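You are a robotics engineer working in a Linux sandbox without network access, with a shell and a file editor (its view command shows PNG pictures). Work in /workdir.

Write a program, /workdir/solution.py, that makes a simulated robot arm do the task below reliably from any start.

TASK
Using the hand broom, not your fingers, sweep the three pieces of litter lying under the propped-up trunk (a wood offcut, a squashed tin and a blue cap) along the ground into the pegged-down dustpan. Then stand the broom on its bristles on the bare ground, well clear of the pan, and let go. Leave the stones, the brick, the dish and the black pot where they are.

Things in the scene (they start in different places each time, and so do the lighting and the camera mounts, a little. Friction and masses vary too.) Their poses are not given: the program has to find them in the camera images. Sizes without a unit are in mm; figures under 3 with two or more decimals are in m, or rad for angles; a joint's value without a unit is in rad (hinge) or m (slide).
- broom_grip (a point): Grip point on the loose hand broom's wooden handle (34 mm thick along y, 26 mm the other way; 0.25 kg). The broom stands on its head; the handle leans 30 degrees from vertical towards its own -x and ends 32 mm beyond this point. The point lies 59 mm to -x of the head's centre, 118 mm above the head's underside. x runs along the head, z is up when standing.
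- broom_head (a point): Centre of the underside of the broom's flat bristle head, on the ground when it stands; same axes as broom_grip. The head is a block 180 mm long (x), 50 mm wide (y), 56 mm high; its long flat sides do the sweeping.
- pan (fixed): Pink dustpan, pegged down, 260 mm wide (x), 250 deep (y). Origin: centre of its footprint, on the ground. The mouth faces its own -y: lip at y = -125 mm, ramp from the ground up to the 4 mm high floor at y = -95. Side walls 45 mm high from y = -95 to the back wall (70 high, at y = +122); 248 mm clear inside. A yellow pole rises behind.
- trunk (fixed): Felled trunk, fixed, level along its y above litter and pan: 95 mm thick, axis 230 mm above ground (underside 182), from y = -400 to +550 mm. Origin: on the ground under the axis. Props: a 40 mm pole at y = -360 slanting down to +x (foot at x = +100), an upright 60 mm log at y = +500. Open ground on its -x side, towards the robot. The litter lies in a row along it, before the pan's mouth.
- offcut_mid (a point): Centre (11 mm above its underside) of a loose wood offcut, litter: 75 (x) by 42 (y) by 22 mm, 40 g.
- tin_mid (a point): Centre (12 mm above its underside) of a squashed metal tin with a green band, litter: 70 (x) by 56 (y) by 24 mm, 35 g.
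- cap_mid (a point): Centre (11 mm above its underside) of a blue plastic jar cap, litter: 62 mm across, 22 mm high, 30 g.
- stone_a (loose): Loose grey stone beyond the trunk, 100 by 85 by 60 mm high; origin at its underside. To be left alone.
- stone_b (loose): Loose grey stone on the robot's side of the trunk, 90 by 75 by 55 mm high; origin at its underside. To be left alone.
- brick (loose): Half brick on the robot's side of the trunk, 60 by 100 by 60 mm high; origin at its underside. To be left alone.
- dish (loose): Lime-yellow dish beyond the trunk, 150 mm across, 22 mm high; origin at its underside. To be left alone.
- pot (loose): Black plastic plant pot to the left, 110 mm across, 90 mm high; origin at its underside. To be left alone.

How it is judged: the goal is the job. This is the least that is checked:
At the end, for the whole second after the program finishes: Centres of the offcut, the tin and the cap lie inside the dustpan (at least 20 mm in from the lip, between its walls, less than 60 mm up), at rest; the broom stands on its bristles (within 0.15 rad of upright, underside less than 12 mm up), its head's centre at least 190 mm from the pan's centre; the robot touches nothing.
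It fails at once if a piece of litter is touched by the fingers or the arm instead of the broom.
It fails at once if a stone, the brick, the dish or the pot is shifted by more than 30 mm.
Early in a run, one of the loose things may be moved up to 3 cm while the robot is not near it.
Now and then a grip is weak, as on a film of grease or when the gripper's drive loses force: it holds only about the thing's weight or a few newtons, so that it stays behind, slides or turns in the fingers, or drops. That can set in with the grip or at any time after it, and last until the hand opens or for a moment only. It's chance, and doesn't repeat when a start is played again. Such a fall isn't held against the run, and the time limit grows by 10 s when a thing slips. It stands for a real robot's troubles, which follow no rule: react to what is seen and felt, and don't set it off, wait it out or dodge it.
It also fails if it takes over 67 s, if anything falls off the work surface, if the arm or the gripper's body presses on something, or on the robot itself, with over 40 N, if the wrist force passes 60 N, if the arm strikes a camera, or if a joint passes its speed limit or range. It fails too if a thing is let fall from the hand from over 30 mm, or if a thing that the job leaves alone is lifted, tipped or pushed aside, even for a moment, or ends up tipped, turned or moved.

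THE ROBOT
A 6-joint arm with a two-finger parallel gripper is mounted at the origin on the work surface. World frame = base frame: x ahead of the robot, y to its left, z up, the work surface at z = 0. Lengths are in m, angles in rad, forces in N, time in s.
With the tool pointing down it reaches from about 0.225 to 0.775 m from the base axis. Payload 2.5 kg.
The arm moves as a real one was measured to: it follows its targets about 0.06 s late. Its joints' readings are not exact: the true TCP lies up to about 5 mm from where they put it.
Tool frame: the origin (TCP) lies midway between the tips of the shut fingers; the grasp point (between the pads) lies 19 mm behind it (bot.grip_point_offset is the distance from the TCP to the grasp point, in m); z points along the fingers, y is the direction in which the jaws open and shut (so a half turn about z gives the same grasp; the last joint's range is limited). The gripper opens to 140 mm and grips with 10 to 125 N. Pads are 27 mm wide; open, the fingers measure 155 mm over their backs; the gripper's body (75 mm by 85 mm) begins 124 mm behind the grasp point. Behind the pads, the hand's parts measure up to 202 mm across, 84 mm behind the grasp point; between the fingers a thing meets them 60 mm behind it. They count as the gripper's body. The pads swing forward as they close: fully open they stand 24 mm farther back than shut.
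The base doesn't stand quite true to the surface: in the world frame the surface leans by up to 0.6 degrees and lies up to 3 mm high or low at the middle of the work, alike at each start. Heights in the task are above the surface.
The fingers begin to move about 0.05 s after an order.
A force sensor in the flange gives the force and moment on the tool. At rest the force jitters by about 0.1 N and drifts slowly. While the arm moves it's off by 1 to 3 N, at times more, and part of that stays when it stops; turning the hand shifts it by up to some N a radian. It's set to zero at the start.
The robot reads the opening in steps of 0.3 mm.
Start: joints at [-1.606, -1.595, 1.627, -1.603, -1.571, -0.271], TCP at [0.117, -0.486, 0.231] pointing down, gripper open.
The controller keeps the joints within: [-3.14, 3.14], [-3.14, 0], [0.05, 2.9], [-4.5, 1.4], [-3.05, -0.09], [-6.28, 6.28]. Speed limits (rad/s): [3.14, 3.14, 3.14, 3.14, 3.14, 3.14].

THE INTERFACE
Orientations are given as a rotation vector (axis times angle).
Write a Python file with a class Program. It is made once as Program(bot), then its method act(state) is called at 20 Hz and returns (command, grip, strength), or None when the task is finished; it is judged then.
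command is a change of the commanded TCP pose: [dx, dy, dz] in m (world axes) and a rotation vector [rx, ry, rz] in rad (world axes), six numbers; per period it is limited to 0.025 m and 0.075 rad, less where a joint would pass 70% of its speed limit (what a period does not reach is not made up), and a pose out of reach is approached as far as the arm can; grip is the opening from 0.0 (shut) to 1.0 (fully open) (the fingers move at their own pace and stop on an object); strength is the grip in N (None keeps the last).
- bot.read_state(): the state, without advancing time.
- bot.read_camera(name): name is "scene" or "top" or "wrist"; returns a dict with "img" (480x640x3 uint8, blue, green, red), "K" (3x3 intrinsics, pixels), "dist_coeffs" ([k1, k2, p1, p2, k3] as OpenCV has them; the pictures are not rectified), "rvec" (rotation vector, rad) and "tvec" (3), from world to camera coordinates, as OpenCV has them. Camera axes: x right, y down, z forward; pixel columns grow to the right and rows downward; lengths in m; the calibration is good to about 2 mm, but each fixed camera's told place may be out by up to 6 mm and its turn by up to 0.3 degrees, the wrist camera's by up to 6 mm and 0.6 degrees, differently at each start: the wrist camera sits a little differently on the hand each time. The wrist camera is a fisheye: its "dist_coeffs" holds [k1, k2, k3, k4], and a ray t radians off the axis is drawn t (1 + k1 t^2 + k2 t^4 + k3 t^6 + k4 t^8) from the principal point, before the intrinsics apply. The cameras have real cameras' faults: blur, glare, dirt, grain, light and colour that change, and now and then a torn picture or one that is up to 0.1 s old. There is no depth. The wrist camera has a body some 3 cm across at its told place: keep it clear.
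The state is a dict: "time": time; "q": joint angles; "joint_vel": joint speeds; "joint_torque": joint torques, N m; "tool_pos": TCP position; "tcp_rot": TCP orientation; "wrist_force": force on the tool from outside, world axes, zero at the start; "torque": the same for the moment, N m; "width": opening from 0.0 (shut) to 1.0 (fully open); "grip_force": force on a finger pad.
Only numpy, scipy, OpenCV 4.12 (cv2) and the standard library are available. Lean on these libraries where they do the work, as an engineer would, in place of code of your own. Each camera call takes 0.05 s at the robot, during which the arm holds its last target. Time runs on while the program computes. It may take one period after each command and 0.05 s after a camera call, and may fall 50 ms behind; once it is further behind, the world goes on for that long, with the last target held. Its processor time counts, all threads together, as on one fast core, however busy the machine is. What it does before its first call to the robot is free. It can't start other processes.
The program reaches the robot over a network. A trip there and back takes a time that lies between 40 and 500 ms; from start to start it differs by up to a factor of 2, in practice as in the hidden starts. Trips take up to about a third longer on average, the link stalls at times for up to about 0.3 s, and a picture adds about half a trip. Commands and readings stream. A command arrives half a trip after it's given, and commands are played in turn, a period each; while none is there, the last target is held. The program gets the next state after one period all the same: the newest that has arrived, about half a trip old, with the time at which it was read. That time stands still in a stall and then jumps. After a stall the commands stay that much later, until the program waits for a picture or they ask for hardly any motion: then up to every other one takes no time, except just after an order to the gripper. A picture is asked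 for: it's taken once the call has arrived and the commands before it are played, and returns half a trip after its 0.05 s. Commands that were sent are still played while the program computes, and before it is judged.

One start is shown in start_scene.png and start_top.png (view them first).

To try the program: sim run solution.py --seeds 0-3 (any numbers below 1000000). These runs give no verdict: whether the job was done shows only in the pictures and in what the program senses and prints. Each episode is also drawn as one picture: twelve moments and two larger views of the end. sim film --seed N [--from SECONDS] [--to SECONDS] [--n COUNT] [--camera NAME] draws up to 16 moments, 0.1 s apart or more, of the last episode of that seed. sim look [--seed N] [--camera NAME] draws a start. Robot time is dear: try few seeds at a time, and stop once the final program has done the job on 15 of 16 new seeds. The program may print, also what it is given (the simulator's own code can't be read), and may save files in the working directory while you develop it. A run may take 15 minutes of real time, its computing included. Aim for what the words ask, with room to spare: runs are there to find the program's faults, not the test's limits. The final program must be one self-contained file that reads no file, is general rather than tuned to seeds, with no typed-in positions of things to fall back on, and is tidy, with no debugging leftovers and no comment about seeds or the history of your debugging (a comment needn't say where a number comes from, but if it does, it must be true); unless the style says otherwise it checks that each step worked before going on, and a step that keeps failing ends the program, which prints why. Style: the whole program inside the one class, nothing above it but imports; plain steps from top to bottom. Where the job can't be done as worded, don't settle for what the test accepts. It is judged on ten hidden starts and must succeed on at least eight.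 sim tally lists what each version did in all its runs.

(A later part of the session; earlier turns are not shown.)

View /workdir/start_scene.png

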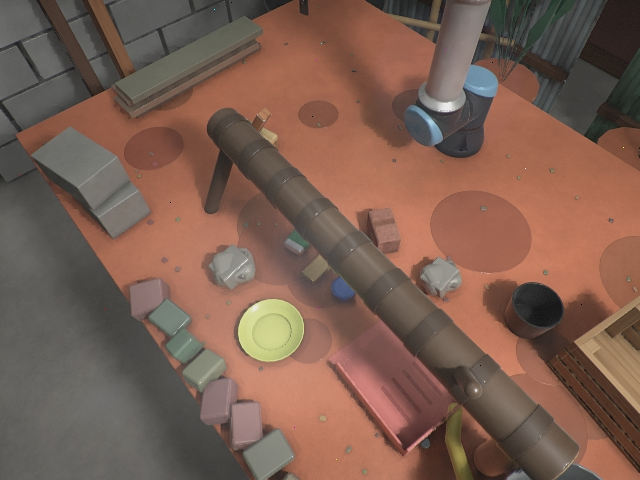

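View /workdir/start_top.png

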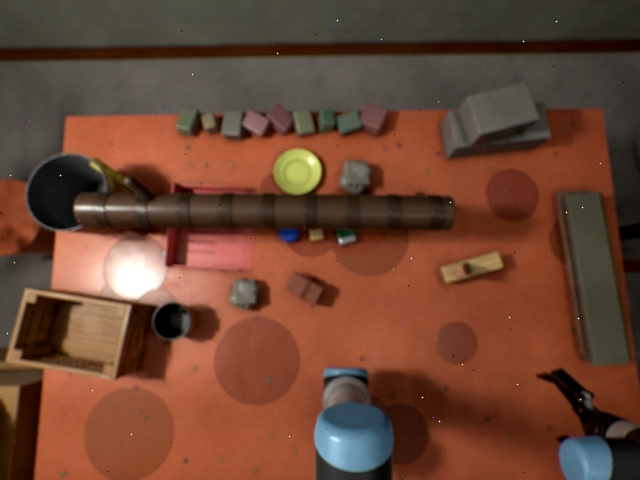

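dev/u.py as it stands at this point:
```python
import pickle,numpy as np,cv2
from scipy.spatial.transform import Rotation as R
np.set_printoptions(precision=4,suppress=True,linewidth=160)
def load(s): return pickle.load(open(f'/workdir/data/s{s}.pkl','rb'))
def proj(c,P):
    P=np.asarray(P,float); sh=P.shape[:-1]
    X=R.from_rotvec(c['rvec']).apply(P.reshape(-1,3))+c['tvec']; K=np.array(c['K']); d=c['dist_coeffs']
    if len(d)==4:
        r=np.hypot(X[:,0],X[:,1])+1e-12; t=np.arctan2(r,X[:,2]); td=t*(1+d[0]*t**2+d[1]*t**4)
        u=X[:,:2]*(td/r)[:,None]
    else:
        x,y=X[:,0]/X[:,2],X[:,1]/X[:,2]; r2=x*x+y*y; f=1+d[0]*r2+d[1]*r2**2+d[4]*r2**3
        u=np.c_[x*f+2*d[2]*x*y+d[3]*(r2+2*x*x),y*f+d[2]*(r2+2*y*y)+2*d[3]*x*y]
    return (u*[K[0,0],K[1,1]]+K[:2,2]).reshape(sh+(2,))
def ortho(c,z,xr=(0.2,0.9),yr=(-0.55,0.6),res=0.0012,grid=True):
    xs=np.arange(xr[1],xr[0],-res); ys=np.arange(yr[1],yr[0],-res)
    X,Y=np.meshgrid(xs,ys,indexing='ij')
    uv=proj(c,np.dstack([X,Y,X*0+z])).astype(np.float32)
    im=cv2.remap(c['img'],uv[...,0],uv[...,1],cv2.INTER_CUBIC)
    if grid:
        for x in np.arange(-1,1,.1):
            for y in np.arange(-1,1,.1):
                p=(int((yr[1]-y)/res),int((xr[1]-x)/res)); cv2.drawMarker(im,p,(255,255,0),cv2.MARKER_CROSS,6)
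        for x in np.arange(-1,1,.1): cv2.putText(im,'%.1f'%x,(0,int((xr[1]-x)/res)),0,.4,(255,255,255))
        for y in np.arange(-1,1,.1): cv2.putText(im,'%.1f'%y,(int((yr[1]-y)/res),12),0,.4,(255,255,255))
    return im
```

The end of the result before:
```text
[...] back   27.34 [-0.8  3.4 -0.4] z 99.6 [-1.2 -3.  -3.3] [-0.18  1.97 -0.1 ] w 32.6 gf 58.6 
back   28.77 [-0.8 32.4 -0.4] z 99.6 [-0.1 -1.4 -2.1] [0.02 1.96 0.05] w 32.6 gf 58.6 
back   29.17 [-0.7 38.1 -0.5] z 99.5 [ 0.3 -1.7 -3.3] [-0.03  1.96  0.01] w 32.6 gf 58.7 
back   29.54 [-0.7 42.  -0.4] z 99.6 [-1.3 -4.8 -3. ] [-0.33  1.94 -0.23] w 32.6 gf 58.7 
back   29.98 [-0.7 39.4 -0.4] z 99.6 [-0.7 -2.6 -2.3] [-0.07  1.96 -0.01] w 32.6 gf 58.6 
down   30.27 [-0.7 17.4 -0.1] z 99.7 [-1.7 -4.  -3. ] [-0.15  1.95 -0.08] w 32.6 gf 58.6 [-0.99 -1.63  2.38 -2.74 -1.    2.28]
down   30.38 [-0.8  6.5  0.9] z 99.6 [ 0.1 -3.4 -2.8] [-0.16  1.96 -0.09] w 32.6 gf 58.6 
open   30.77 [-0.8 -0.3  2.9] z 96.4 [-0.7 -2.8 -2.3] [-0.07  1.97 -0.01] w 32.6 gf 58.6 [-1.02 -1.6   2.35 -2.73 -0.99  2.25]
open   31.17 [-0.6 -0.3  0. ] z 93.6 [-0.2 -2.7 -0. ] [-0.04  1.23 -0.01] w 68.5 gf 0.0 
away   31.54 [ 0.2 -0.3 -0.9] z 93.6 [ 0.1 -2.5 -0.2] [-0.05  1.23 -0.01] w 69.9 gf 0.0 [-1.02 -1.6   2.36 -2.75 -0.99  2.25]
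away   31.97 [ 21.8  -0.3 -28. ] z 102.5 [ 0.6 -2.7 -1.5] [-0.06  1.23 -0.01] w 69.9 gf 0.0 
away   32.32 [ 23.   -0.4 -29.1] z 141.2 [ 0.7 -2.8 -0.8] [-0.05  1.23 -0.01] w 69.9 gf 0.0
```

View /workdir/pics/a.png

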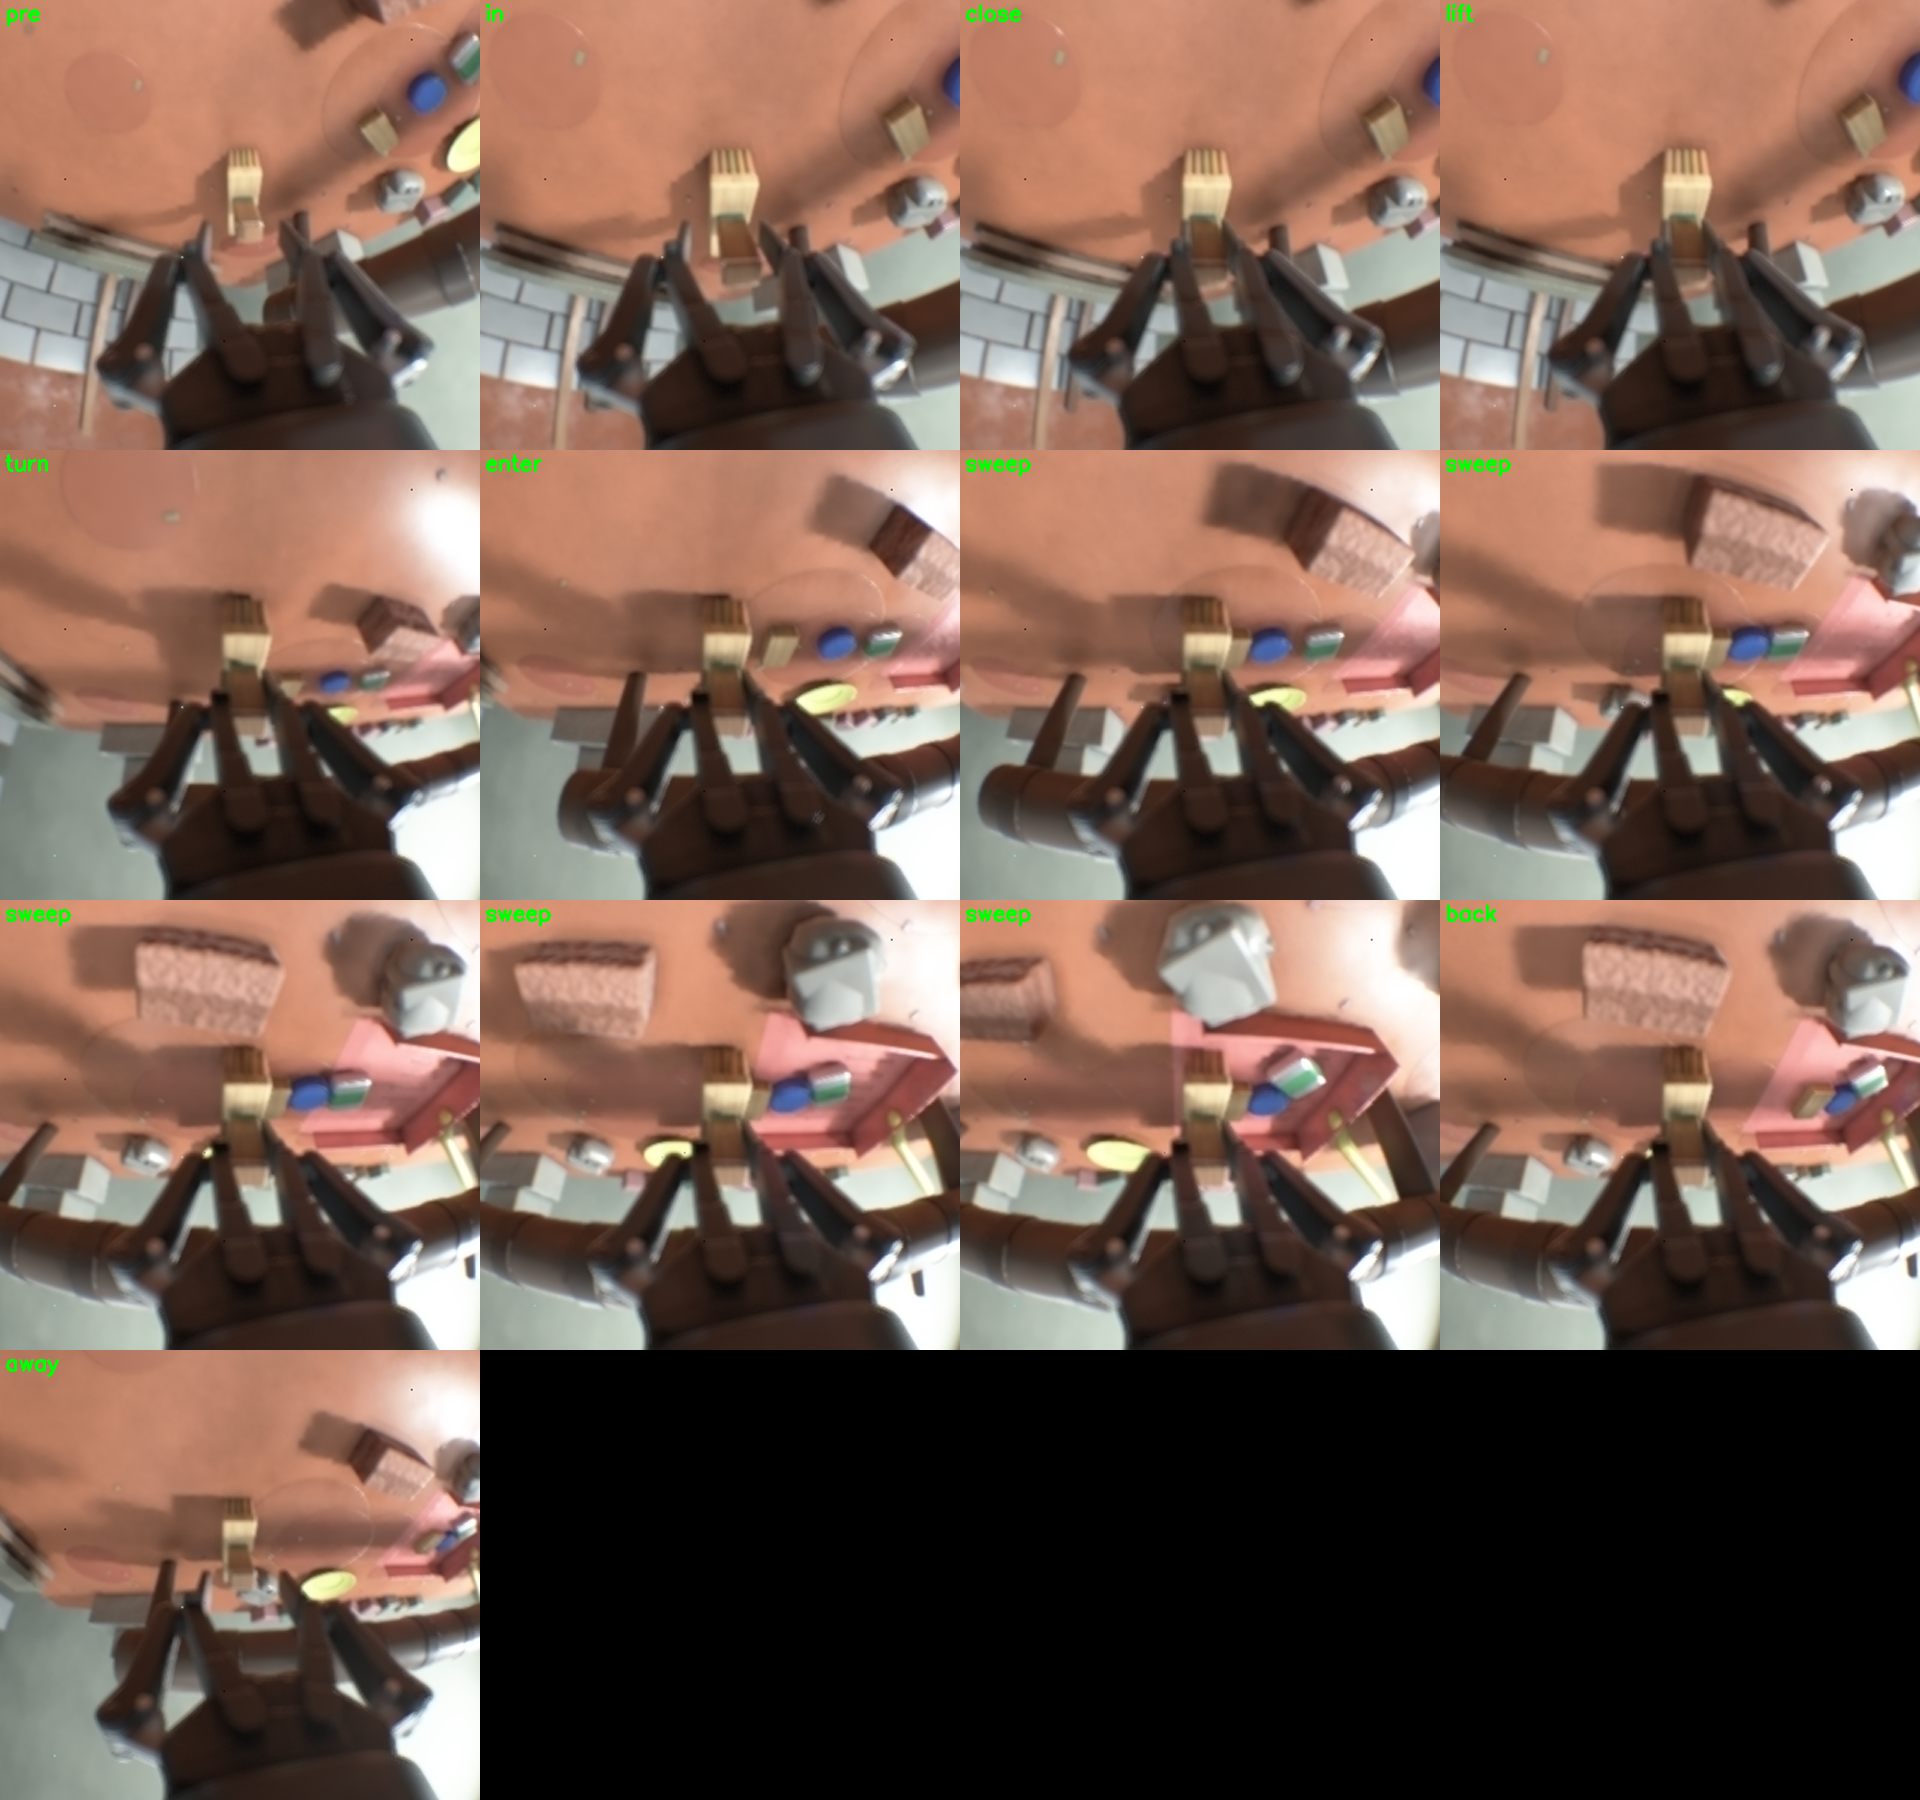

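```bash
cd /workdir/dev; python3 - <<'E'
from u import *
log,pics,at=pickle.load(open('../data/e1_3.pkl','rb'))
import itertools
for t,g in itertools.groupby(log,lambda l:l[0]):
    g=list(g); 
    My=[R.from_rotvec(l[1]['tcp_rot']).inv().apply(l[1]['torque']) for l in g]
    print(t,np.abs([l[1]['joint_vel'] for l in g]).max(0).round(2),np.min(My,0).round(2),np.max(My,0).round(2))
ims=[]
def pads(c,st,w):
    Rt=R.from_rotvec(st['tcp_rot']); im=cv2.resize(c['img'],None,fx=6,fy=6,interpolation=cv2.INTER_CUBIC)
    back=.1*(1-np.cos(np.arcsin((w/2-.004)/.1)))
    for sg in(1,-1):
        P=np.array(list(itertools.product((-.0135,.0135),(sg*w/2,sg*(w/2+.0075)),(-back,-back-.065))))
        u=(proj(c,Rt.apply(P)+st['tool_pos'])*6+2.5).astype(int)
        for i in range(8):
            for j in (1,2,4):
                if not i&j: cv2.line(im,tuple(u[i].tolist()),tuple(u[i|j].tolist()),(0,255,0),1)
    return im
r=[pads(p[2],p[4],.07)[190*6:300*6,250*6:410*6] for p in pics if p[1]=='wrist' and p[0] in('pre','in')]
r2=[pads(load(s)['wrist'][0],load(s)['state'],.14)[235*6:300*6,260*6:420*6] for s in (1,2,3,4,5,7)]
cv2.imwrite('../pics/a.png',np.vstack([np.hstack(r)]+[np.hstack(r2[i:i+2]) for i in(0,2,4)]))
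E
cd ..; sim film --seed 3 --from 22.8 --to 25.2 --n 9 --camera wrist
```

View /workdir/pics/a.png

```text
 [0. 0. 0. 0. 0. 0.] [-0.    0.01 -0.01] [-0.    0.01 -0.01]
pre [1.28 0.54 0.79 1.52 1.33 2.19] [-0.18 -0.   -0.03] [0.4  1.25 0.03]
in [0.02 0.4  0.05 0.4  0.01 0.01] [ 0.02  1.17 -0.03] [0.08 1.23 0.  ]
close [0.01 0.   0.   0.01 0.02 0.  ] [-0.49  0.69 -0.05] [ 0.37  1.23 -0.  ]
lift [0.   0.07 0.04 0.11 0.   0.  ] [ 0.06  0.65 -0.05] [ 0.38  2.01 -0.01]
turn [0.55 0.42 0.32 1.14 0.82 1.37] [-0.    1.84 -0.04] [ 0.13  1.99 -0.01]
enter [0.47 0.39 0.22 0.61 0.14 0.57] [ 0.03  1.83 -0.05] [ 0.11  2.2  -0.01]
touch [0.01 0.02 0.01 0.03 0.01 0.  ] [-0.91 -0.34 -0.05] [0.08 2.   0.04]
up [0.   0.06 0.04 0.11 0.01 0.  ] [-0.92 -0.32 -0.04] [0.04 2.03 0.04]
sweep [0.33 0.13 0.14 0.12 0.22 0.26] [-0.43  1.91 -0.06] [ 0.53  2.   -0.02]
back [0.51 0.18 0.21 0.18 0.33 0.4 ] [-0.27  1.93 -0.05] [ 0.74  2.03 -0.01]
down [0.21 0.17 0.2  0.14 0.08 0.22] [ 0.04  1.95 -0.04] [ 0.21  1.98 -0.02]
open [0.01 0.05 0.03 0.08 0.01 0.  ] [-0.51  0.95 -0.04] [0.05 2.   0.03]
away [0.25 0.48 0.09 0.68 0.09 0.29] [ 0.03  1.21 -0.03] [ 0.06  1.27 -0.01]
picture: /workdir/pics/part_0_3.png
```

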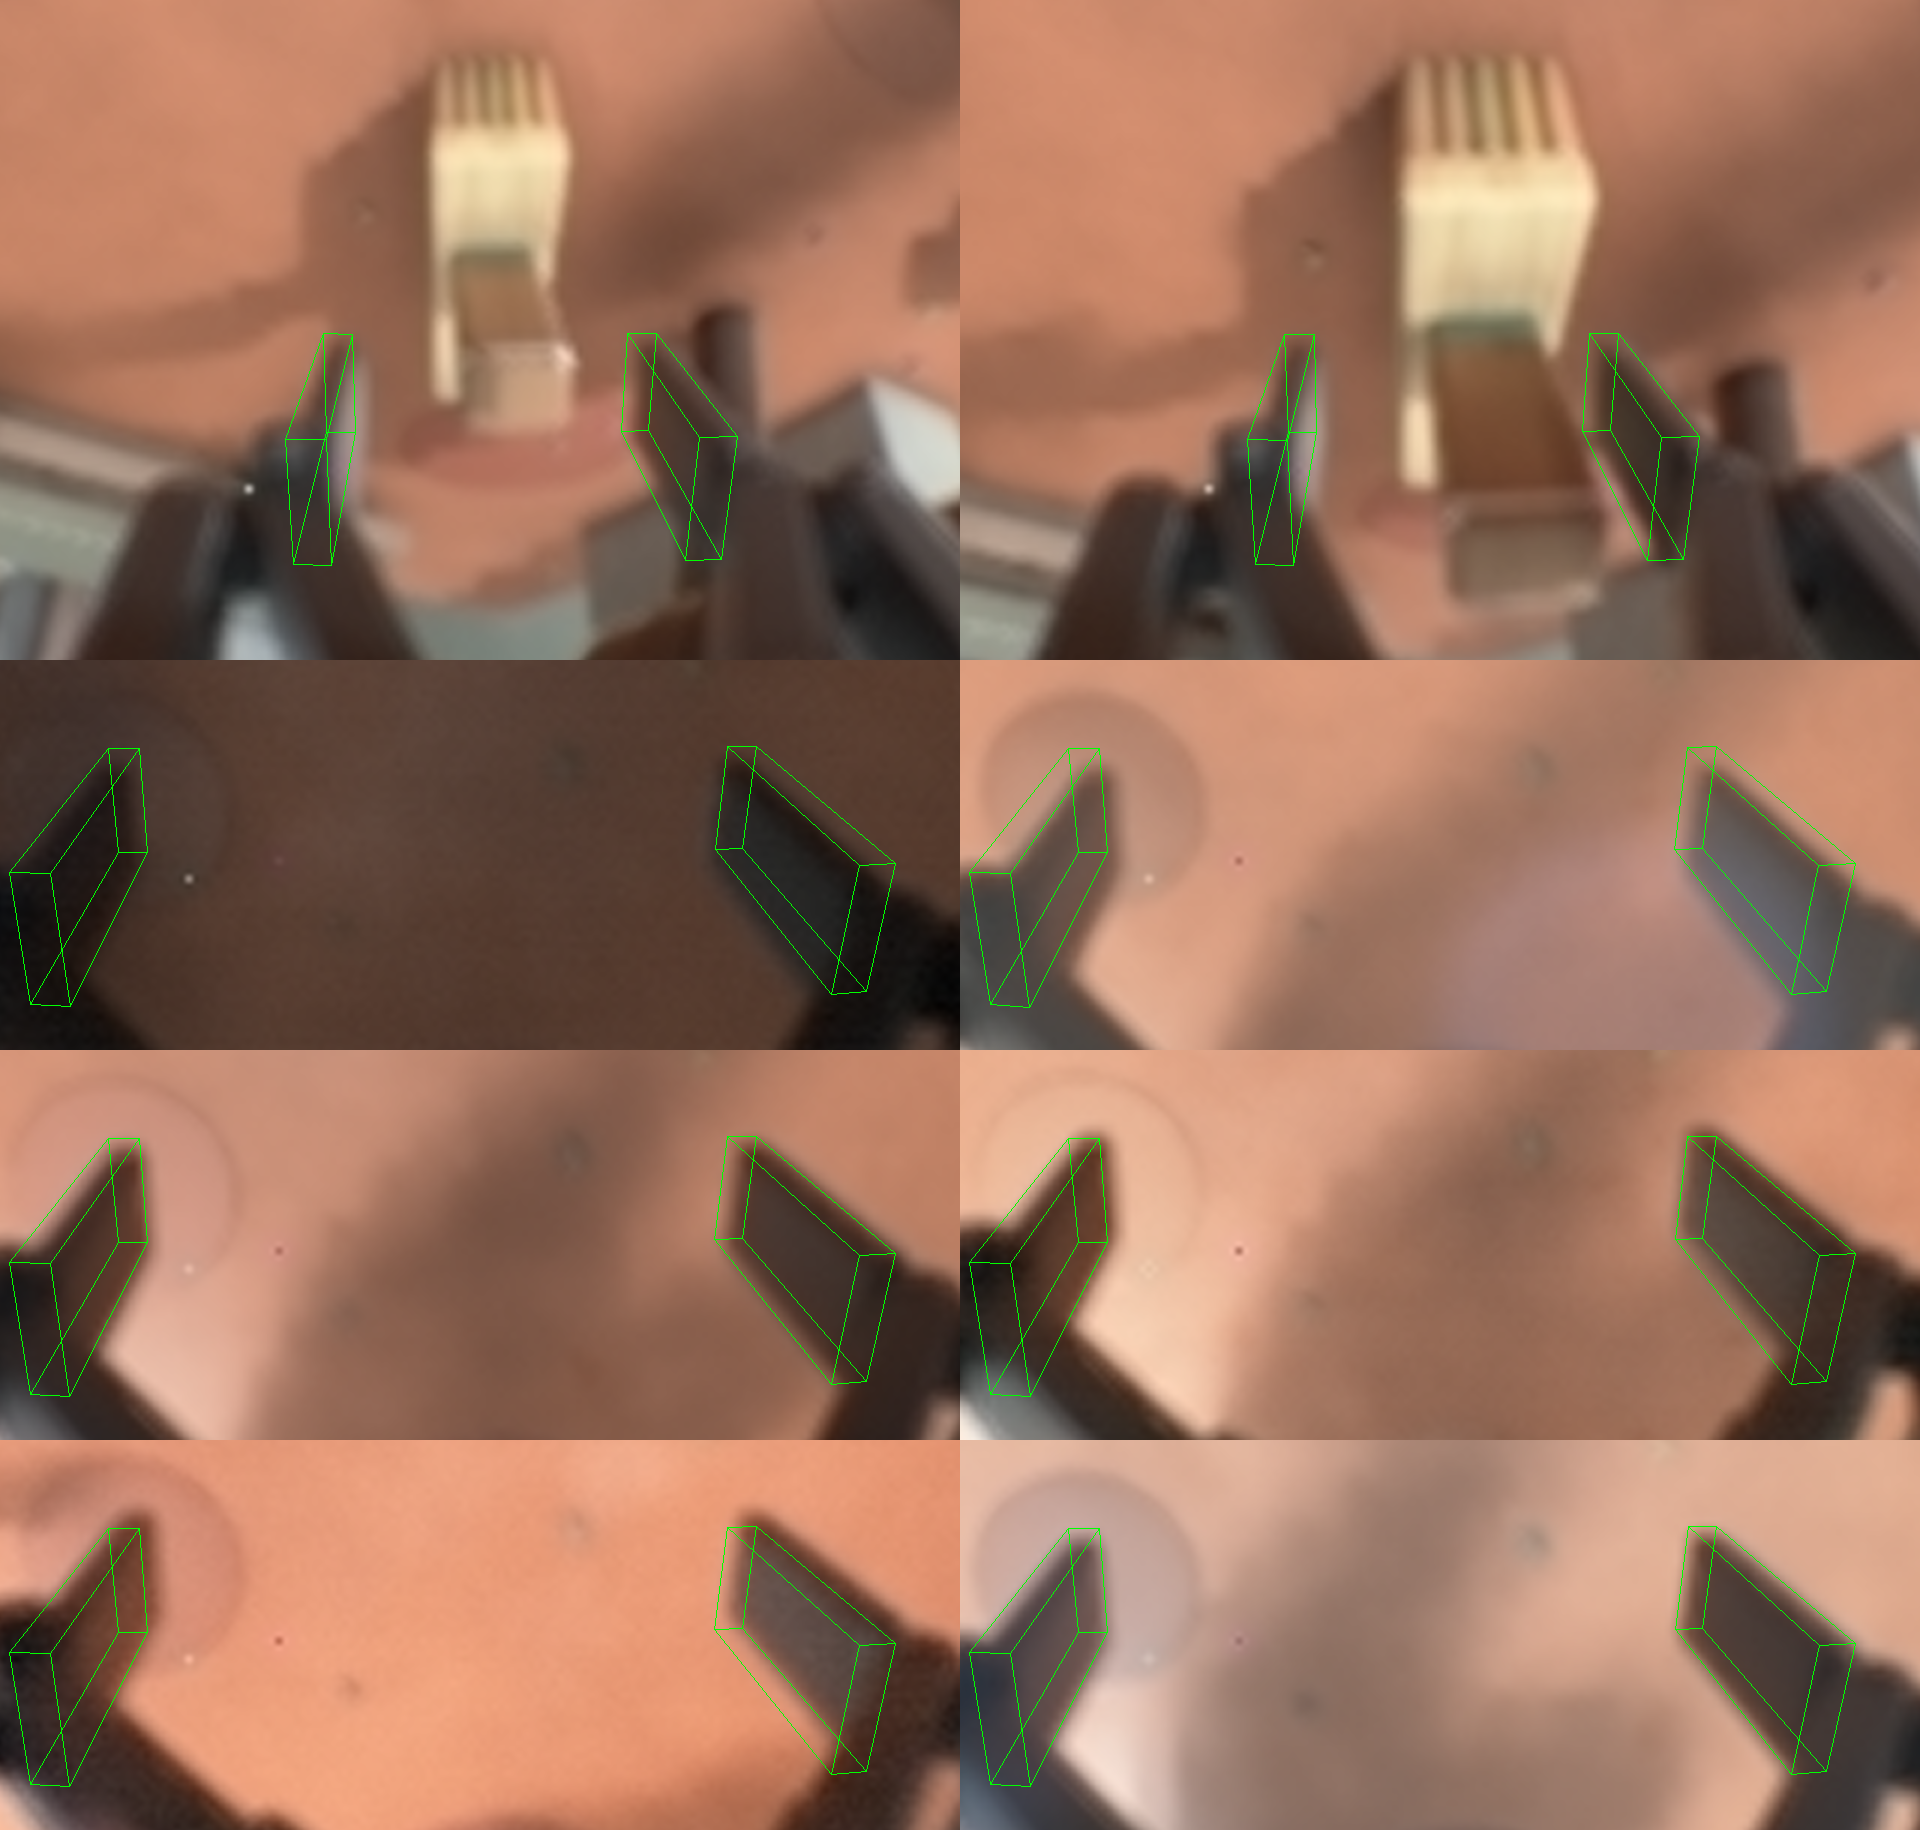

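View /workdir/pics/part_0_3.png

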